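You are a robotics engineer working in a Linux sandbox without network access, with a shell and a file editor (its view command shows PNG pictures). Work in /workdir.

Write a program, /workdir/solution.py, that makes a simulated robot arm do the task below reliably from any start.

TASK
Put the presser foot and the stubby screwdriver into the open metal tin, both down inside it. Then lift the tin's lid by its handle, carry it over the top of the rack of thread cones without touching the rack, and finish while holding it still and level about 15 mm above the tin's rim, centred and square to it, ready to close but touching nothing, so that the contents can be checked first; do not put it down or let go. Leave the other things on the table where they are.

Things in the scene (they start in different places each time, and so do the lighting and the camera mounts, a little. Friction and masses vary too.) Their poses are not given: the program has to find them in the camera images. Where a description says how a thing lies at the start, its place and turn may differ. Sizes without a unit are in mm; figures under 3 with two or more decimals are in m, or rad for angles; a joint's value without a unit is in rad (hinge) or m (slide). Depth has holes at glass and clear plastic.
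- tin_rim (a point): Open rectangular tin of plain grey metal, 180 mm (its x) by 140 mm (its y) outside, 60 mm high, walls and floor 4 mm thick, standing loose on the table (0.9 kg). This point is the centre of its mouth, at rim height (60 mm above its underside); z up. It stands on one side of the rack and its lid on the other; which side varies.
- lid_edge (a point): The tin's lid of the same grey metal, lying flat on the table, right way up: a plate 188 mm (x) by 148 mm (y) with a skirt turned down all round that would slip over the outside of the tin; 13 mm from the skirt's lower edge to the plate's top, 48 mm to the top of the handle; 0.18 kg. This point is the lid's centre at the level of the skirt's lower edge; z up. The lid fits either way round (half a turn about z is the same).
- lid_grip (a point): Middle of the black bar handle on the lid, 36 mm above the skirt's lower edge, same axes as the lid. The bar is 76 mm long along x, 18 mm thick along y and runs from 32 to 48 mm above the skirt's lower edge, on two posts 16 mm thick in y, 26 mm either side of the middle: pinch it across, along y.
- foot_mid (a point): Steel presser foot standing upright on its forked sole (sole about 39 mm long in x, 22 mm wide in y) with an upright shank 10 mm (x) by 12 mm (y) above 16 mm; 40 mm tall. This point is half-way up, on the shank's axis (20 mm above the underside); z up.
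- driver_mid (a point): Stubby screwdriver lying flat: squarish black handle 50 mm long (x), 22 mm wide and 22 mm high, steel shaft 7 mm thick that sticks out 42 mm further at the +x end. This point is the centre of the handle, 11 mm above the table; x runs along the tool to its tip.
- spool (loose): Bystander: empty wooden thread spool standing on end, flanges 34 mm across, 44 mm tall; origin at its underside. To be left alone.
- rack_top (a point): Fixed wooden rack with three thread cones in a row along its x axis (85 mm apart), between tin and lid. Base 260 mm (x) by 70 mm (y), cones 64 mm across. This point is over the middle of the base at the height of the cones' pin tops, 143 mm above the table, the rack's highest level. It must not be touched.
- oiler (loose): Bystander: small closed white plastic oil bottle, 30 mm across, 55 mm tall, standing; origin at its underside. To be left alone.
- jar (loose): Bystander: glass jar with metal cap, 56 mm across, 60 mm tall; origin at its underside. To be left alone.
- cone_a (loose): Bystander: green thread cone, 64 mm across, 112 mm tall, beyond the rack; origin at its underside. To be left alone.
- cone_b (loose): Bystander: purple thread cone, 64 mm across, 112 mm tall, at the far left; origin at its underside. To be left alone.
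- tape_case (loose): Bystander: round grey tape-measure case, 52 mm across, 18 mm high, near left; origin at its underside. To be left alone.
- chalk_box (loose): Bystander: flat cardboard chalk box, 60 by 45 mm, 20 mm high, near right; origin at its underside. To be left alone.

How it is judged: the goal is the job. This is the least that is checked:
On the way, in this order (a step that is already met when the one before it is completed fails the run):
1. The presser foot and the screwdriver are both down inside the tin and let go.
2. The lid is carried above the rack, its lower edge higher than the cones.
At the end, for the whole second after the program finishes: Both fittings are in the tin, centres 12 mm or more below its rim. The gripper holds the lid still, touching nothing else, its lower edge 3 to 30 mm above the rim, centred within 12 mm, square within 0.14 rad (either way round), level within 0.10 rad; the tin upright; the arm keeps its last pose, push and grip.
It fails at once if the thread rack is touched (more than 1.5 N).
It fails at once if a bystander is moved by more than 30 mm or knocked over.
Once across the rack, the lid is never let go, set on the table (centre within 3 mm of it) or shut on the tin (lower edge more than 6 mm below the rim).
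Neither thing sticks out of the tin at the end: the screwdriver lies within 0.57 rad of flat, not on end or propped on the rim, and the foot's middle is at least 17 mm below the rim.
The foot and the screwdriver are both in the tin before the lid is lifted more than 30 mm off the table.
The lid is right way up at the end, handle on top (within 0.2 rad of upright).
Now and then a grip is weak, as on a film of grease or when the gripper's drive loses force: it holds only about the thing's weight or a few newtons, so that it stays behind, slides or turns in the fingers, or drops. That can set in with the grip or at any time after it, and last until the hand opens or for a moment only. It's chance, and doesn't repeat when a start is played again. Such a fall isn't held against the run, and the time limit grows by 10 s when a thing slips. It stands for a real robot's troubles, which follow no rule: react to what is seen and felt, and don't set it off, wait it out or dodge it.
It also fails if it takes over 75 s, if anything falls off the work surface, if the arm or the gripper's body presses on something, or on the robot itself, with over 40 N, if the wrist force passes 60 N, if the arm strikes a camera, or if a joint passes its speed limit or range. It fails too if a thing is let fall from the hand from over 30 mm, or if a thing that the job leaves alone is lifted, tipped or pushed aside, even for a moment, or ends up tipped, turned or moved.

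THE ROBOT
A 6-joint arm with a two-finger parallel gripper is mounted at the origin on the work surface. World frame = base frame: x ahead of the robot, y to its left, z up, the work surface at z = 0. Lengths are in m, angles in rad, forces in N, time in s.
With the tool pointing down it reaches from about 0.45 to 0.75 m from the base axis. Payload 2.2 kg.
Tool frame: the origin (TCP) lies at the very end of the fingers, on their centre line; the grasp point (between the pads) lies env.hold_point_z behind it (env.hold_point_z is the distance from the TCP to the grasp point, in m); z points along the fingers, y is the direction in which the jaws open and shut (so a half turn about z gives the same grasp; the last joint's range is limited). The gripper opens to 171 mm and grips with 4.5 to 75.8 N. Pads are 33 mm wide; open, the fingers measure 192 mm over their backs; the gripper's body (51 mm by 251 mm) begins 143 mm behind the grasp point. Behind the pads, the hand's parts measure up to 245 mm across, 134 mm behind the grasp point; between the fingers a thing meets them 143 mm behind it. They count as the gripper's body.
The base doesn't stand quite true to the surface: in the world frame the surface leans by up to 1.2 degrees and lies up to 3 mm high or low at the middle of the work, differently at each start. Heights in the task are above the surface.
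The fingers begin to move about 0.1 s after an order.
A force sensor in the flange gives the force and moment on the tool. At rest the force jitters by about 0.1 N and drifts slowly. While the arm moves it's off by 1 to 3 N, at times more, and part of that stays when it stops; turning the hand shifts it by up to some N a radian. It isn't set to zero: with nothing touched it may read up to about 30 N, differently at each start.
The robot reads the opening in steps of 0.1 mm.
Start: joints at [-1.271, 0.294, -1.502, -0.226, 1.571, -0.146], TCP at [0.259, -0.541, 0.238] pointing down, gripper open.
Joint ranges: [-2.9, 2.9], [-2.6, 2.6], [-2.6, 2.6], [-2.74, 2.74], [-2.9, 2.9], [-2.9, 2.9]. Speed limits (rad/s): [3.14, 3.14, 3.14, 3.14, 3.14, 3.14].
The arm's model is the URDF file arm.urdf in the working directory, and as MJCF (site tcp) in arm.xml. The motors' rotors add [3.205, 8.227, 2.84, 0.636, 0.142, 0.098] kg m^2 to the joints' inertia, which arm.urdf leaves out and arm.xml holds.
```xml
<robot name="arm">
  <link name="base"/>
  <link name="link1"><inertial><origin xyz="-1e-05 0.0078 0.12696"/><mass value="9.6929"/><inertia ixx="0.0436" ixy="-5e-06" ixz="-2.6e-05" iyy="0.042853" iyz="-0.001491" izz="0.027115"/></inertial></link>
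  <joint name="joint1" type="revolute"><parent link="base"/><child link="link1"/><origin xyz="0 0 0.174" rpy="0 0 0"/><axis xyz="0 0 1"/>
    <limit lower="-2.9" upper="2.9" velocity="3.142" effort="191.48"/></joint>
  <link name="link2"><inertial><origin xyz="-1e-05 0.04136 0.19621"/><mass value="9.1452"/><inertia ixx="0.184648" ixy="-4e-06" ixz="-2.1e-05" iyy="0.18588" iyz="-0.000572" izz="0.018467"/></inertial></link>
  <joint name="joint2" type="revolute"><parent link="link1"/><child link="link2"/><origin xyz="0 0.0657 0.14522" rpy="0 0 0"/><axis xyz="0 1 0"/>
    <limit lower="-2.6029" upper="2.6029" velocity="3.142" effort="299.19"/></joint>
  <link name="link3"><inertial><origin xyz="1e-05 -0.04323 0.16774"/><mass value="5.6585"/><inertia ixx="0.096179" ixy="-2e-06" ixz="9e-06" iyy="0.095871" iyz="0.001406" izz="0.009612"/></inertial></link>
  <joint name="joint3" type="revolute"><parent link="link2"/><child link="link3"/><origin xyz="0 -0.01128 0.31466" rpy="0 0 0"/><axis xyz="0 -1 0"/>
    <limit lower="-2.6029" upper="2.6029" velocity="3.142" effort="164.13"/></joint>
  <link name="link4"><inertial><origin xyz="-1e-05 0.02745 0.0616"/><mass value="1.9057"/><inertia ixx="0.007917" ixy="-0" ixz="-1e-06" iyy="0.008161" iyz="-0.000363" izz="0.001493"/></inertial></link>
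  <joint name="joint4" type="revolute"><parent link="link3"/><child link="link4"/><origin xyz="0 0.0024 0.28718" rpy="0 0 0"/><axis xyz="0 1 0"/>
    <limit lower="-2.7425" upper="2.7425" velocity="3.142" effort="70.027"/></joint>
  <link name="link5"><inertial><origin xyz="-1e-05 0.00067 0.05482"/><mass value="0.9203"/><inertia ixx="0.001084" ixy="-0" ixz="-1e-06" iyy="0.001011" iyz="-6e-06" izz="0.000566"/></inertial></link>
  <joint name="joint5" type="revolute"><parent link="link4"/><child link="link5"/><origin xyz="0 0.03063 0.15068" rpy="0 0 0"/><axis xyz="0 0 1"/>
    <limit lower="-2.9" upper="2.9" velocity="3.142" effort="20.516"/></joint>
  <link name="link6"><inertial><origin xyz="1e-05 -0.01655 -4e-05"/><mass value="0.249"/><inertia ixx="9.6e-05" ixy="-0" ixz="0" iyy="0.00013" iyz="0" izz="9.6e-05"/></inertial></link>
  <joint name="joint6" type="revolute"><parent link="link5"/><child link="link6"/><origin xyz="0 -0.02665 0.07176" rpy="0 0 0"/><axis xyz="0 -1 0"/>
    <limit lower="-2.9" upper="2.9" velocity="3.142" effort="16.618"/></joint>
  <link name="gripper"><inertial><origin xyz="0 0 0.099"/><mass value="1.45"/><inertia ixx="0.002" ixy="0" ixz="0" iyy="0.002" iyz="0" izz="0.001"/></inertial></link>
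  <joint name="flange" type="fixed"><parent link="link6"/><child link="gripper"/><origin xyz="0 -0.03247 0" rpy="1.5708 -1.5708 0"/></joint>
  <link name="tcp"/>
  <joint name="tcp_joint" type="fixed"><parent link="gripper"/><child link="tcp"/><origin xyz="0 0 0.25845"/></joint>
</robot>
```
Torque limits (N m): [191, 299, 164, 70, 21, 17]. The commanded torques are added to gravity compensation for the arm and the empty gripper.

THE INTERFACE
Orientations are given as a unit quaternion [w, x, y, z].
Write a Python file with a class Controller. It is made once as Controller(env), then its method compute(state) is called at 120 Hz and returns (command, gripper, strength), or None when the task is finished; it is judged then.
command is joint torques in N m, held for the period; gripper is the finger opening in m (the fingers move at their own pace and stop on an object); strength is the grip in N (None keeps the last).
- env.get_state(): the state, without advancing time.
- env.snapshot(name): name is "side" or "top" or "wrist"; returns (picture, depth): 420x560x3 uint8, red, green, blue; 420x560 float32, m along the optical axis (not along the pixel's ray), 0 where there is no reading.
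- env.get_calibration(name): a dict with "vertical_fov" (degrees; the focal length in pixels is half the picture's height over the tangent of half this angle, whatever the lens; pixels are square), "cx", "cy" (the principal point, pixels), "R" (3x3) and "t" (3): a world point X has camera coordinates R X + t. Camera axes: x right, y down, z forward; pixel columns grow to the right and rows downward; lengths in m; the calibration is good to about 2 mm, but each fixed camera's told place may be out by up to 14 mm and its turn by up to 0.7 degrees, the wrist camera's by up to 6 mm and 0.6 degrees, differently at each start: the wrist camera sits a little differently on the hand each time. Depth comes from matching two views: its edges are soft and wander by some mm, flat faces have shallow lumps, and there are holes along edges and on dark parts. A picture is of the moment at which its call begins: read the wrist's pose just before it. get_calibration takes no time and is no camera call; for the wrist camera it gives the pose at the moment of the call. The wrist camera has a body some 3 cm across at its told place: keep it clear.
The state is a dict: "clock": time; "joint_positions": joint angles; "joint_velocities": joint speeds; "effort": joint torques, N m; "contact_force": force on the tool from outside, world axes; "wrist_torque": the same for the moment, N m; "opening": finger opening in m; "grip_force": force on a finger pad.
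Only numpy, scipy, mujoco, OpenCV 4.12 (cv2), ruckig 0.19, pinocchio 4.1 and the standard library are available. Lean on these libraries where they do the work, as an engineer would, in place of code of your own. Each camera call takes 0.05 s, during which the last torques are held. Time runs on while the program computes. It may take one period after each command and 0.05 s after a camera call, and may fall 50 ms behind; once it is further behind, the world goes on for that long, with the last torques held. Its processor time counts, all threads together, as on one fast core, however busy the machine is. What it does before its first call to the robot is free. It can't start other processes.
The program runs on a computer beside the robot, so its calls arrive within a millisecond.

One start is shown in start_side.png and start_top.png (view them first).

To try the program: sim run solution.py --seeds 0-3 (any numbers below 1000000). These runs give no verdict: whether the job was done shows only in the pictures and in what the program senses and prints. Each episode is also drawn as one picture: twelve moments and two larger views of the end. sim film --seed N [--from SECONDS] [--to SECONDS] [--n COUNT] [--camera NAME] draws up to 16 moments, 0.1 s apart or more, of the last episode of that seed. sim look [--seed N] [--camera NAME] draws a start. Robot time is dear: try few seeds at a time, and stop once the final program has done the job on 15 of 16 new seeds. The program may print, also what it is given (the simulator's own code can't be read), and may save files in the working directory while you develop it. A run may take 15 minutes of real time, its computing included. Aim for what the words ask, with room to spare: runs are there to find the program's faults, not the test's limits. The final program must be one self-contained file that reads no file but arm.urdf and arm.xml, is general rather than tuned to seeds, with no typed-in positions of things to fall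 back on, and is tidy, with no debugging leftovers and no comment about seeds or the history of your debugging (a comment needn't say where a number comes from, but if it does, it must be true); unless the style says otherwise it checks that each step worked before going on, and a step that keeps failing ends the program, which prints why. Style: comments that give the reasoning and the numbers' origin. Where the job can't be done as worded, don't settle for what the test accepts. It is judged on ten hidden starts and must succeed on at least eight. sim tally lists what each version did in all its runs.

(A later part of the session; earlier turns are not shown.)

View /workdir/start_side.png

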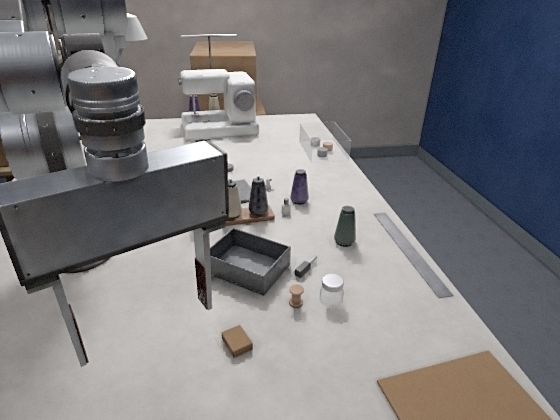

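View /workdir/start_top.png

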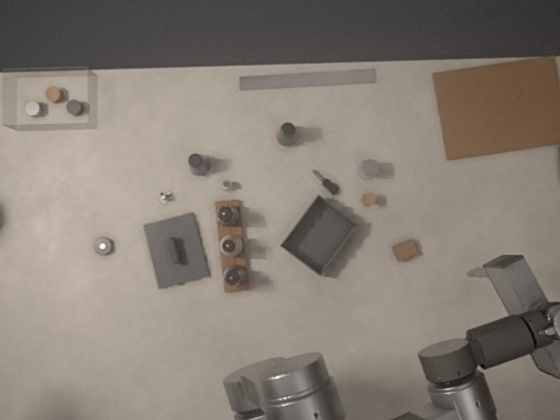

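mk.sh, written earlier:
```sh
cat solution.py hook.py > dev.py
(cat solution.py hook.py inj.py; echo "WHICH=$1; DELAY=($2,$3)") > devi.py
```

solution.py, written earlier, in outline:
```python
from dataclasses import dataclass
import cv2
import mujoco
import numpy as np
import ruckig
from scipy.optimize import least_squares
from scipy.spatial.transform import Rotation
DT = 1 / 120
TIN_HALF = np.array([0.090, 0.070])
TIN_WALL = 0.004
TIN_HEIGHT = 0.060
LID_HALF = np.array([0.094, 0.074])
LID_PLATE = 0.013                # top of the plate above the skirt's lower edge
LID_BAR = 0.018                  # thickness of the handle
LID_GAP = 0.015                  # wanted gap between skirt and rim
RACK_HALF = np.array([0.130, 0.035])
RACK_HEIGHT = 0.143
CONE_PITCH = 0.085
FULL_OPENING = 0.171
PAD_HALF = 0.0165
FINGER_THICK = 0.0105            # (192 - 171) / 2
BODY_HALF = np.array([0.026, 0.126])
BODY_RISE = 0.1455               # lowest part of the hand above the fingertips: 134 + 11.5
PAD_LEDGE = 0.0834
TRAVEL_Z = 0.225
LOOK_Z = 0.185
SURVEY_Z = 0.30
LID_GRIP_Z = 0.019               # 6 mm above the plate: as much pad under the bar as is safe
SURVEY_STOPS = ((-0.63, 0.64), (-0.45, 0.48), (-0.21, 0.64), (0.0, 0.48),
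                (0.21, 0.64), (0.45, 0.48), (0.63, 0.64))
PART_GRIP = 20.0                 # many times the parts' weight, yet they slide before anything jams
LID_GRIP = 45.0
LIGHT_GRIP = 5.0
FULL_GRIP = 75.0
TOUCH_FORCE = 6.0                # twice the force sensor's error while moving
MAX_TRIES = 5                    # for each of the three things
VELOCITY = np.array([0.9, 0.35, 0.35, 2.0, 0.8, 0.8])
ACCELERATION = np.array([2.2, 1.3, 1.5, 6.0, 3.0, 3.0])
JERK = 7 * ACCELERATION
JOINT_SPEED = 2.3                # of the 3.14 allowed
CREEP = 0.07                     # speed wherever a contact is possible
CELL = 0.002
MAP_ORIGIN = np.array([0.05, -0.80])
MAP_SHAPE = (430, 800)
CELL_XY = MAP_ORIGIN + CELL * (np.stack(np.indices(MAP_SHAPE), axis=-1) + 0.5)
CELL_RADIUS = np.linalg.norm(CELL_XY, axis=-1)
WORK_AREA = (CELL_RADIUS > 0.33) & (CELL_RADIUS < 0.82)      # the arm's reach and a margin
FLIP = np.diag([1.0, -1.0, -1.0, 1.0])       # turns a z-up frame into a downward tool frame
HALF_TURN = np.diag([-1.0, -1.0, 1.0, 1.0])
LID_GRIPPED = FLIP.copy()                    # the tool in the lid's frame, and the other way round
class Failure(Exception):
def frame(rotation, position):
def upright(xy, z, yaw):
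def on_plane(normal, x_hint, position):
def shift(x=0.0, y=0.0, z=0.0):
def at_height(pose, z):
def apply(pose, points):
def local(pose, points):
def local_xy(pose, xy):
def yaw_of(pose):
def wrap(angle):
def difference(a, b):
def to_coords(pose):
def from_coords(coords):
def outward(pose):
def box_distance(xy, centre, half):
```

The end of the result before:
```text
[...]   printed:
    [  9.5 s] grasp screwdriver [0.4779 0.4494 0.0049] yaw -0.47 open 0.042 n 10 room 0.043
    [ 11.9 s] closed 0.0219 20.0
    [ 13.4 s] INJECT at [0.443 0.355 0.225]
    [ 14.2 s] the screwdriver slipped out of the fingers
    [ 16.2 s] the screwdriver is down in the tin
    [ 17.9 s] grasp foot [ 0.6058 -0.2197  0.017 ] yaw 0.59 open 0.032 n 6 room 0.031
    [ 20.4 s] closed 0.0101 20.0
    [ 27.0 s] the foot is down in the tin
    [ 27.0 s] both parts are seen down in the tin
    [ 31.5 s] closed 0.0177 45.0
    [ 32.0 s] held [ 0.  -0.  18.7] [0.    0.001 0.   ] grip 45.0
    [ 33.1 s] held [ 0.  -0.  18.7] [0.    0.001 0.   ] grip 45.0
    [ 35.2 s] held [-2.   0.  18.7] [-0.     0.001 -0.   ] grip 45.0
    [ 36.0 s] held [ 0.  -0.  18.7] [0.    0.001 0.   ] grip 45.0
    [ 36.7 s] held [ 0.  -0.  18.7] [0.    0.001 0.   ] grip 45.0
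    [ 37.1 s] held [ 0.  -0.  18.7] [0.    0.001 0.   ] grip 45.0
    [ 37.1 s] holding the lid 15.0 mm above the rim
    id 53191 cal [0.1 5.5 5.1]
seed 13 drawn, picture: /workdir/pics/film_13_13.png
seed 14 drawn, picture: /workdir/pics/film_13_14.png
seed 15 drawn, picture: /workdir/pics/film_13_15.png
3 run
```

```bash
cd /workdir; python - <<'E'
import pickle,numpy as np,cv2
rows=[]
for i,ts in ((51963,(26,43)),(53136,(23,35)),(54656,(25,37.1)),(52095,(14,30))):
    V=[v for v in pickle.load(open(f'data/r_{i}.pkl','rb'))['v'] if ts[0]<v['st']['clock']<ts[1]]
    V=(V+V[-1:]*4)[:4]
    rows.append(np.hstack([cv2.putText(v['im'][...,::-1].copy(),'%.1f'%v['st']['clock'],(5,25),0,.8,(0,255,255),2) for v in V]))
cv2.imwrite('m.png',np.vstack(rows))
E
(cat solution.py hook.py; cat <<'E'
class Controller(Controller):
    def run(s):
        yield from s.map_scene()
        for xy in ((.62,.62),(.25,-.5)):
            yield from s.arm.move(from_coords([np.arctan2(xy[1],xy[0])*(1.3 if xy[1]>0 else 1),.56,.25,0,0,0]))
            yield from s.arm.move(at_height(s.arm.pose,.015))
            yield from s.arm.move(at_height(s.arm.pose,-.01),speed=.01,touch=4)
            print('touch z',(np.linalg.inv(s.arm.table)@s.arm.forward(s.arm.state['joint_positions']))[:3,3])
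            yield from s.rise()
E
) > devt.py; sim run devt.py --seeds 12,15;  sh mk.sh 3 1.9 4.9; sim run devi.py --seeds 20-23 | grep -v held
```

View /workdir/m.png

```text
seed 12: ran (20.8 s, 0.46 s of it while the program computed)
  peaks (forces smoothed over 0.04 s; joint_speed as a share of its limit): {'wrist_N': 7.91, 'joint_speed': 0.44}
  printed:
    touch z [ 2.92581057e-01  4.77460746e-01 -3.17276277e-04]
    touch z [ 2.50379242e-01 -5.00926273e-01 -2.91231780e-04]
    id 54656 cal [-1.9  0.5  5.3]
seed 15: ran (19.32 s, 0.59 s of it while the program computed)
  peaks (forces smoothed over 0.04 s; joint_speed as a share of its limit): {'wrist_N': 24.94, 'joint_speed': 0.44}
  printed:
    touch z [0.29477182 0.47915422 0.01735885]
    touch z [ 2.50429908e-01 -5.01007924e-01 -1.12990634e-04]
    id 53191 cal [0.1 5.5 5.1]
seed 12 drawn, picture: /workdir/pics/film_15_12.png
seed 15 drawn, picture: /workdir/pics/film_15_15.png
2 run
seed 20: ran (50.98 s, 0.56 s of it while the program computed)
  peaks (forces smoothed over 0.04 s; joint_speed as a share of its limit): {'wrist_N': 4.5, 'joint_speed': 0.67}
  printed:
    [  9.7 s] grasp screwdriver [0.4364 0.4649 0.0056] yaw 2.34 open 0.042 n 10 room 0.027
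    [ 12.1 s] closed 0.0219 20.0
    [ 18.6 s] the screwdriver is down in the tin
    [ 21.0 s] grasp foot [ 0.4183 -0.438   0.017 ] yaw -1.43 open 0.032 n 6 room 0.084
    [ 23.4 s] closed 0.0099 24.8
    [ 30.6 s] the foot is down in the tin
    [ 30.6 s] both parts are seen down in the tin
    [ 35.7 s] closed 0.0177 45.0
    [ 39.9 s] INJECT at [0.391 0.2   0.126]
    [ 40.9 s] the lid slipped out of the fingers
    [ 45.8 s] closed 0.0177 44.9
    [ 49.6 s] holding the lid 15.0 mm above the rim
    id 52790 cal [ 0.6 -0.2  3.2]
seed 21: ran (48.72 s, 0.68 s of it while the program computed)
  peaks (forces smoothed over 0.04 s; joint_speed as a share of its limit): {'wrist_N': 12.95, 'joint_speed': 0.61}
  printed:
    [  9.5 s] grasp screwdriver [0.6057 0.1585 0.0088] yaw -0.26 open 0.042 n 10 room 0.011
    [ 11.8 s] closed 0.0219 20.0
    [ 18.2 s] the screwdriver is down in the tin
    [ 20.0 s] grasp foot [ 0.6295 -0.2296  0.017 ] yaw -0.80 open 0.032 n 6 room 0.079
    [ 22.4 s] closed 0.0103 20.0
    [ 29.4 s] the foot is down in the tin
    [ 29.4 s] both parts are seen down in the tin
    [ 33.9 s] closed 0.0177 45.0
    [ 37.6 s] INJECT at [0.37  0.224 0.217]
    [ 38.3 s] the lid slipped out of the fingers
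    [ 43.5 s] closed 0.0177 44.8
    [ 47.4 s] holding the lid 15.0 mm above the rim
    id 56986 cal [-2.1 -1.3  2.7]
seed 22: ran (41.03 s, 0.64 s of it while the program computed)
  peaks (forces smoothed over 0.04 s; joint_speed as a share of its limit): {'wrist_N': 6.39, 'joint_speed': 0.65}
  printed:
    [  9.5 s] grasp screwdriver [0.5058 0.4486 0.0051] yaw 1.75 open 0.042 n 10 room 0.037
    [ 11.8 s] closed 0.0219 20.0
    [ 18.4 s] the screwdriver is down in the tin
    [ 19.9 s] grasp foot [ 0.6634 -0.1449  0.017 ] yaw -0.38 open 0.032 n 6 room 0.050
    [ 22.3 s] closed 0.0099 20.0
    [ 29.1 s] the foot is down in the tin
    [ 29.1 s] both parts are seen down in the tin
    [ 33.3 s] closed 0.0177 45.0
    [ 38.1 s] INJECT at [0.377 0.271 0.114]
    [ 39.7 s] holding the lid 14.8 mm above the rim
    id 53987 cal [ 1.6 -1.4 -0.9]
seed 23: ran (50.33 s, 0.54 s of it while the program computed)
  peaks (forces smoothed over 0.04 s; joint_speed as a share of its limit): {'wrist_N': 5.12, 'joint_speed': 0.64}
  printed:
    [  9.9 s] grasp screwdriver [ 0.6763 -0.1393  0.0093] yaw -0.25 open 0.042 n 10 room 0.012
    [ 12.3 s] closed 0.0219 19.9
    [ 18.9 s] the screwdriver is down in the tin
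    [ 21.0 s] grasp foot [0.6191 0.1077 0.017 ] yaw -1.29 open 0.032 n 6 room 0.050
    [ 24.9 s] closed 0.0099 20.0
    [ 31.3 s] the foot is down in the tin
    [ 31.3 s] both parts are seen down in the tin
    [ 35.7 s] closed 0.0177 45.0
    [ 38.5 s] INJECT at [ 0.554 -0.175  0.225]
    [ 39.3 s] the lid slipped out of the fingers
    [ 44.4 s] closed 0.0177 45.0
    [ 49.0 s] holding the lid 15.0 mm above the rim
    id 52725 cal [ 2.  -1.3  5.8]
seed 20 drawn, picture: /workdir/pics/film_19_20.png
seed 21 drawn, picture: /workdir/pics/film_19_21.png
seed 22 drawn, picture: /workdir/pics/film_19_22.png
seed 23 drawn, picture: /workdir/pics/film_19_23.png
4 run
```

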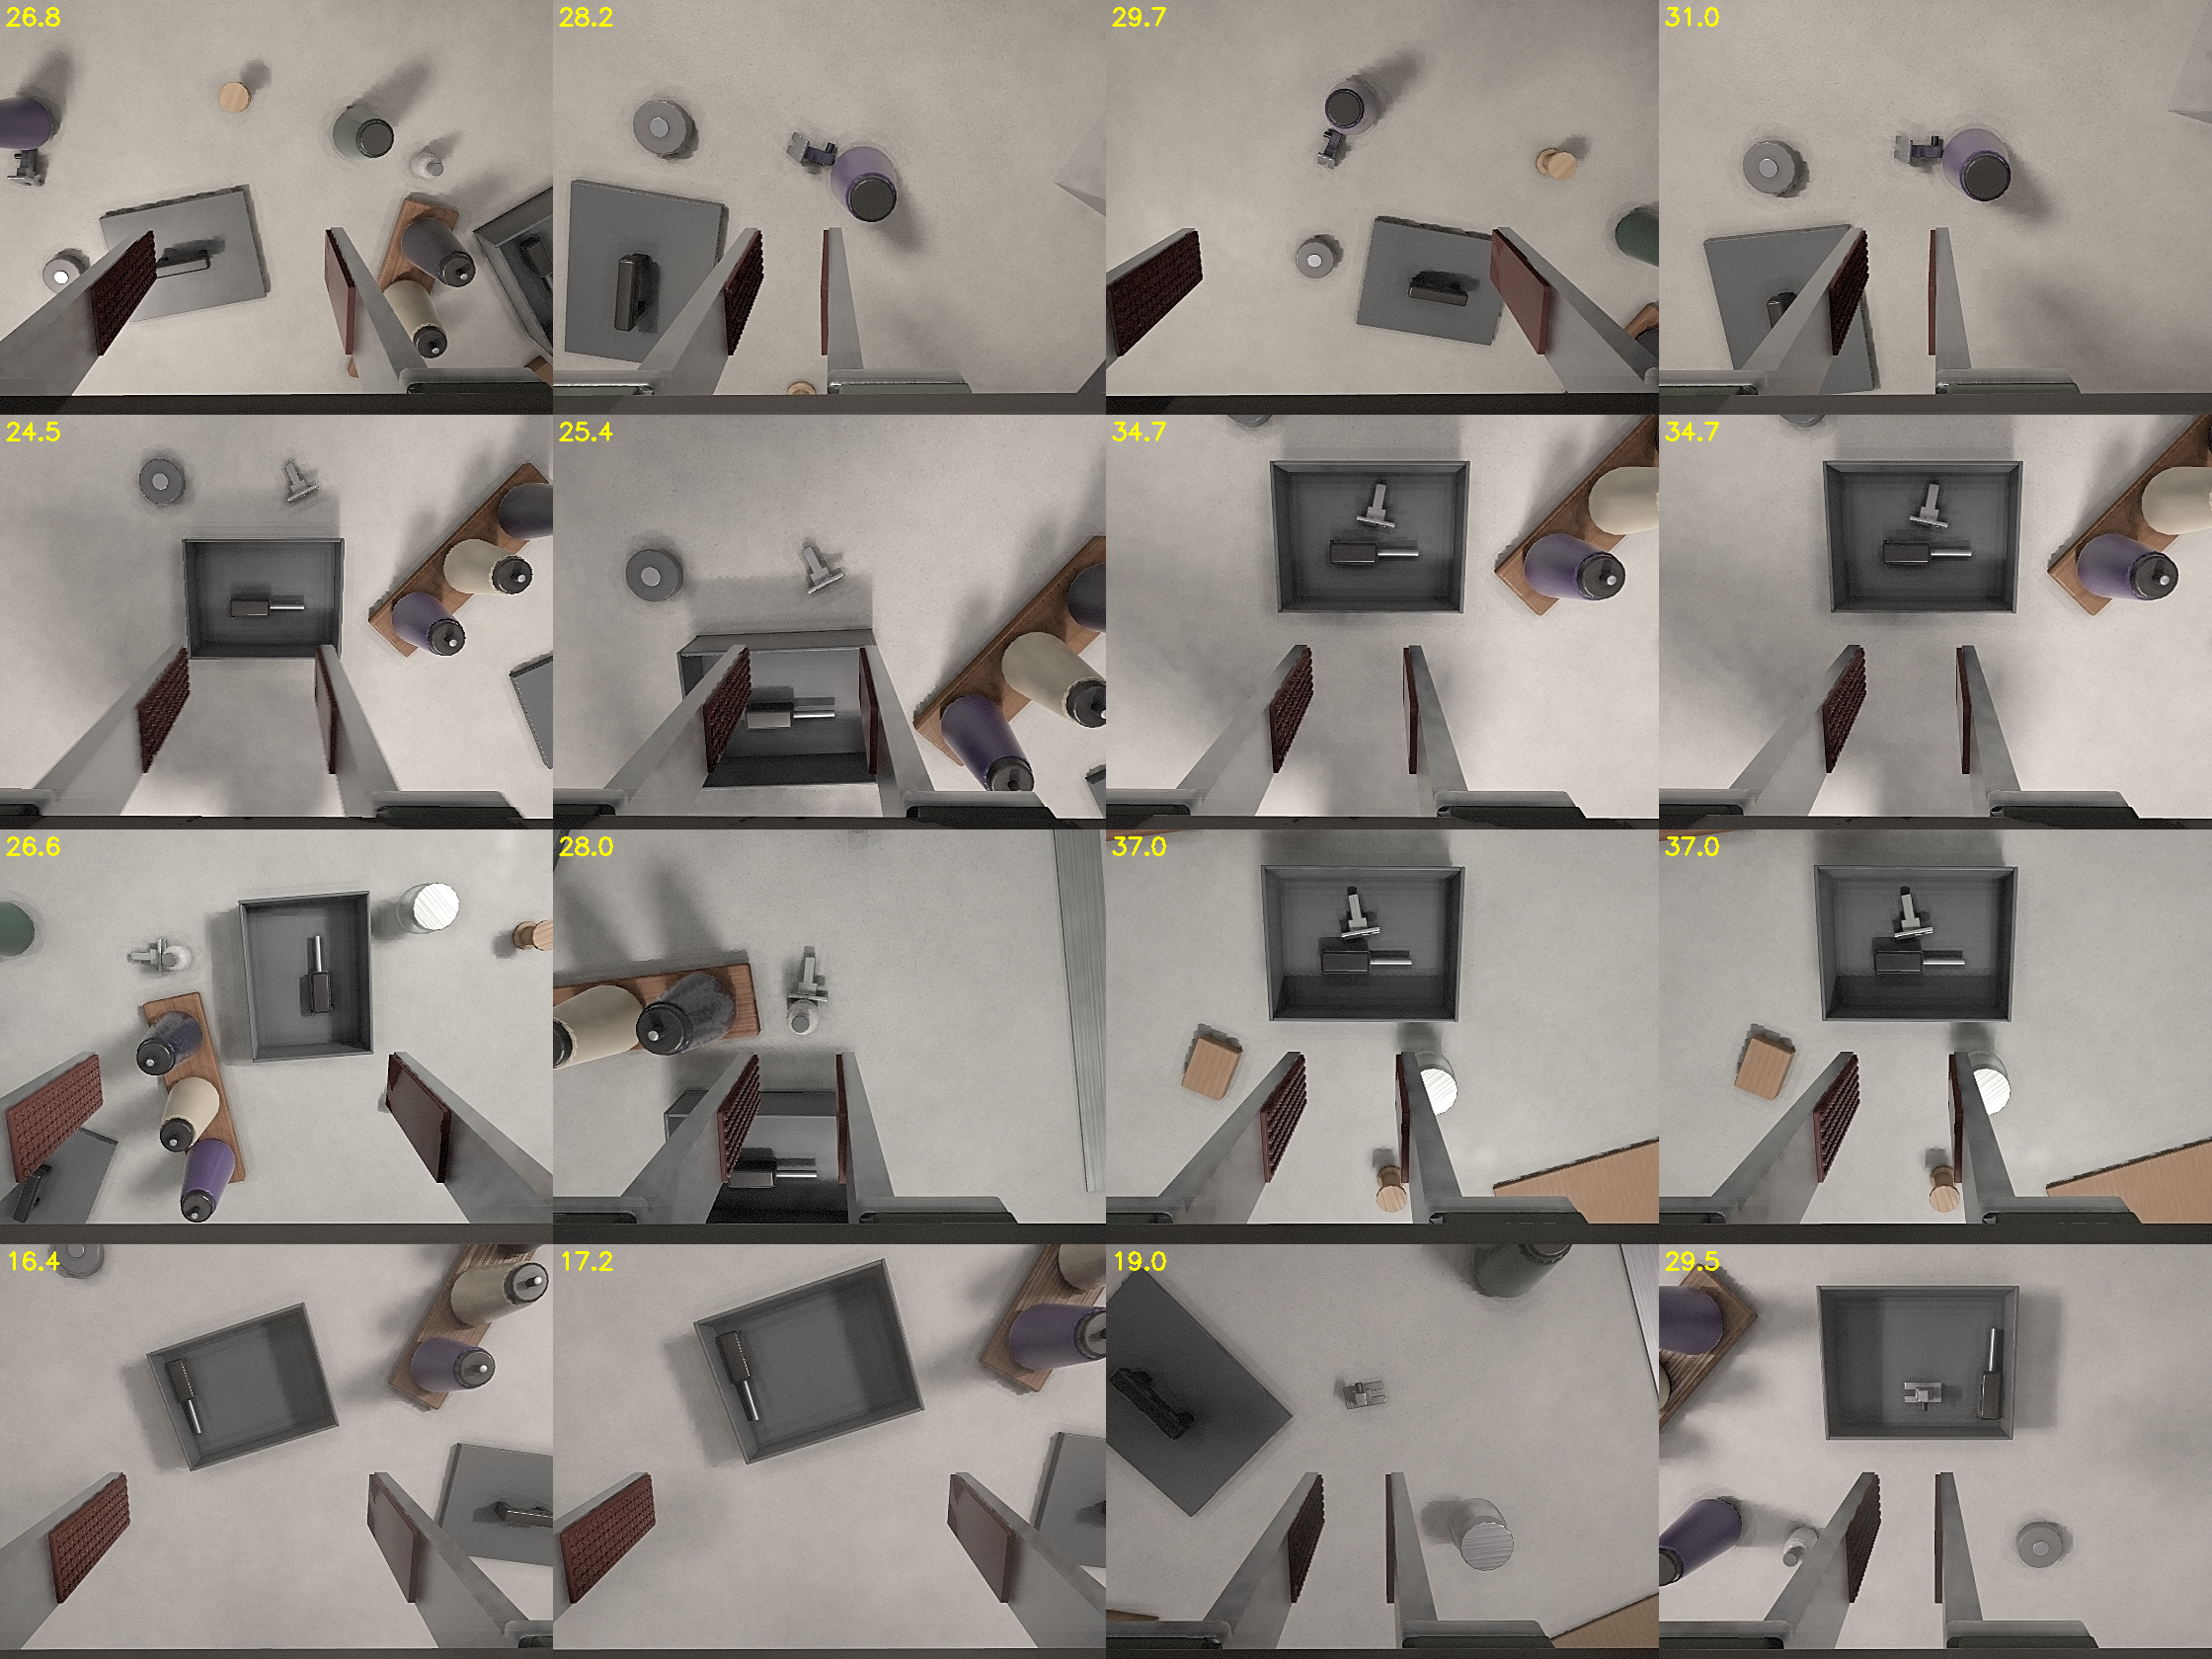

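```bash
cd /workdir; python - <<'E'
import pickle,numpy as np,cv2
from solution import *
rows=[]
for i,ts in ((53987,(37,43)),(56986,(38.4,48)),(52725,(39.5,50))):
    D=pickle.load(open(f'data/r_{i}.pkl','rb'))
    V=[v for v in D['v'] if ts[0]<v['st']['clock']<ts[1]]
    if i==53987:
        a=Arm()
        for v in V:
            h=a.forward(v['st']['joint_positions']);s=Shot.from_depth(v['z'],v['k'],h);l=find_held_lid(s.cloud[s.valid]);print(v['st']['clock'],h[2,3],l[:3,3],v['st']['opening'])
    V=(V+V[-1:]*4)[:3]+V[-1:]
    rows.append(np.hstack([cv2.putText(v['im'][...,::-1].copy(),'%.1f'%v['st']['clock'],(5,25),0,.8,(0,255,255),2) for v in V]))
cv2.imwrite('m.png',np.vstack(rows))
E
sim film --seed 22 --from 37.8 --to 40.5 --n 8 --camera side
```

View /workdir/m.png

```text
37.8583 0.11739576394292112 [-1.93821145e-03  1.32623712e-05  1.99625234e-02] 0.017685
38.5583 0.09230649885674763 [5.57840709e-05 2.12227770e-05 4.47739034e-02] 0.02403
39.25 0.11769871310329999 [-1.94492008e-03  1.59741965e-05  4.49761789e-02] 0.01674
39.6667 0.11769202998105371 [-1.94624687e-03  6.98047682e-06  4.49739536e-02] 0.01674
picture: /workdir/pics/part_0_22.png
```

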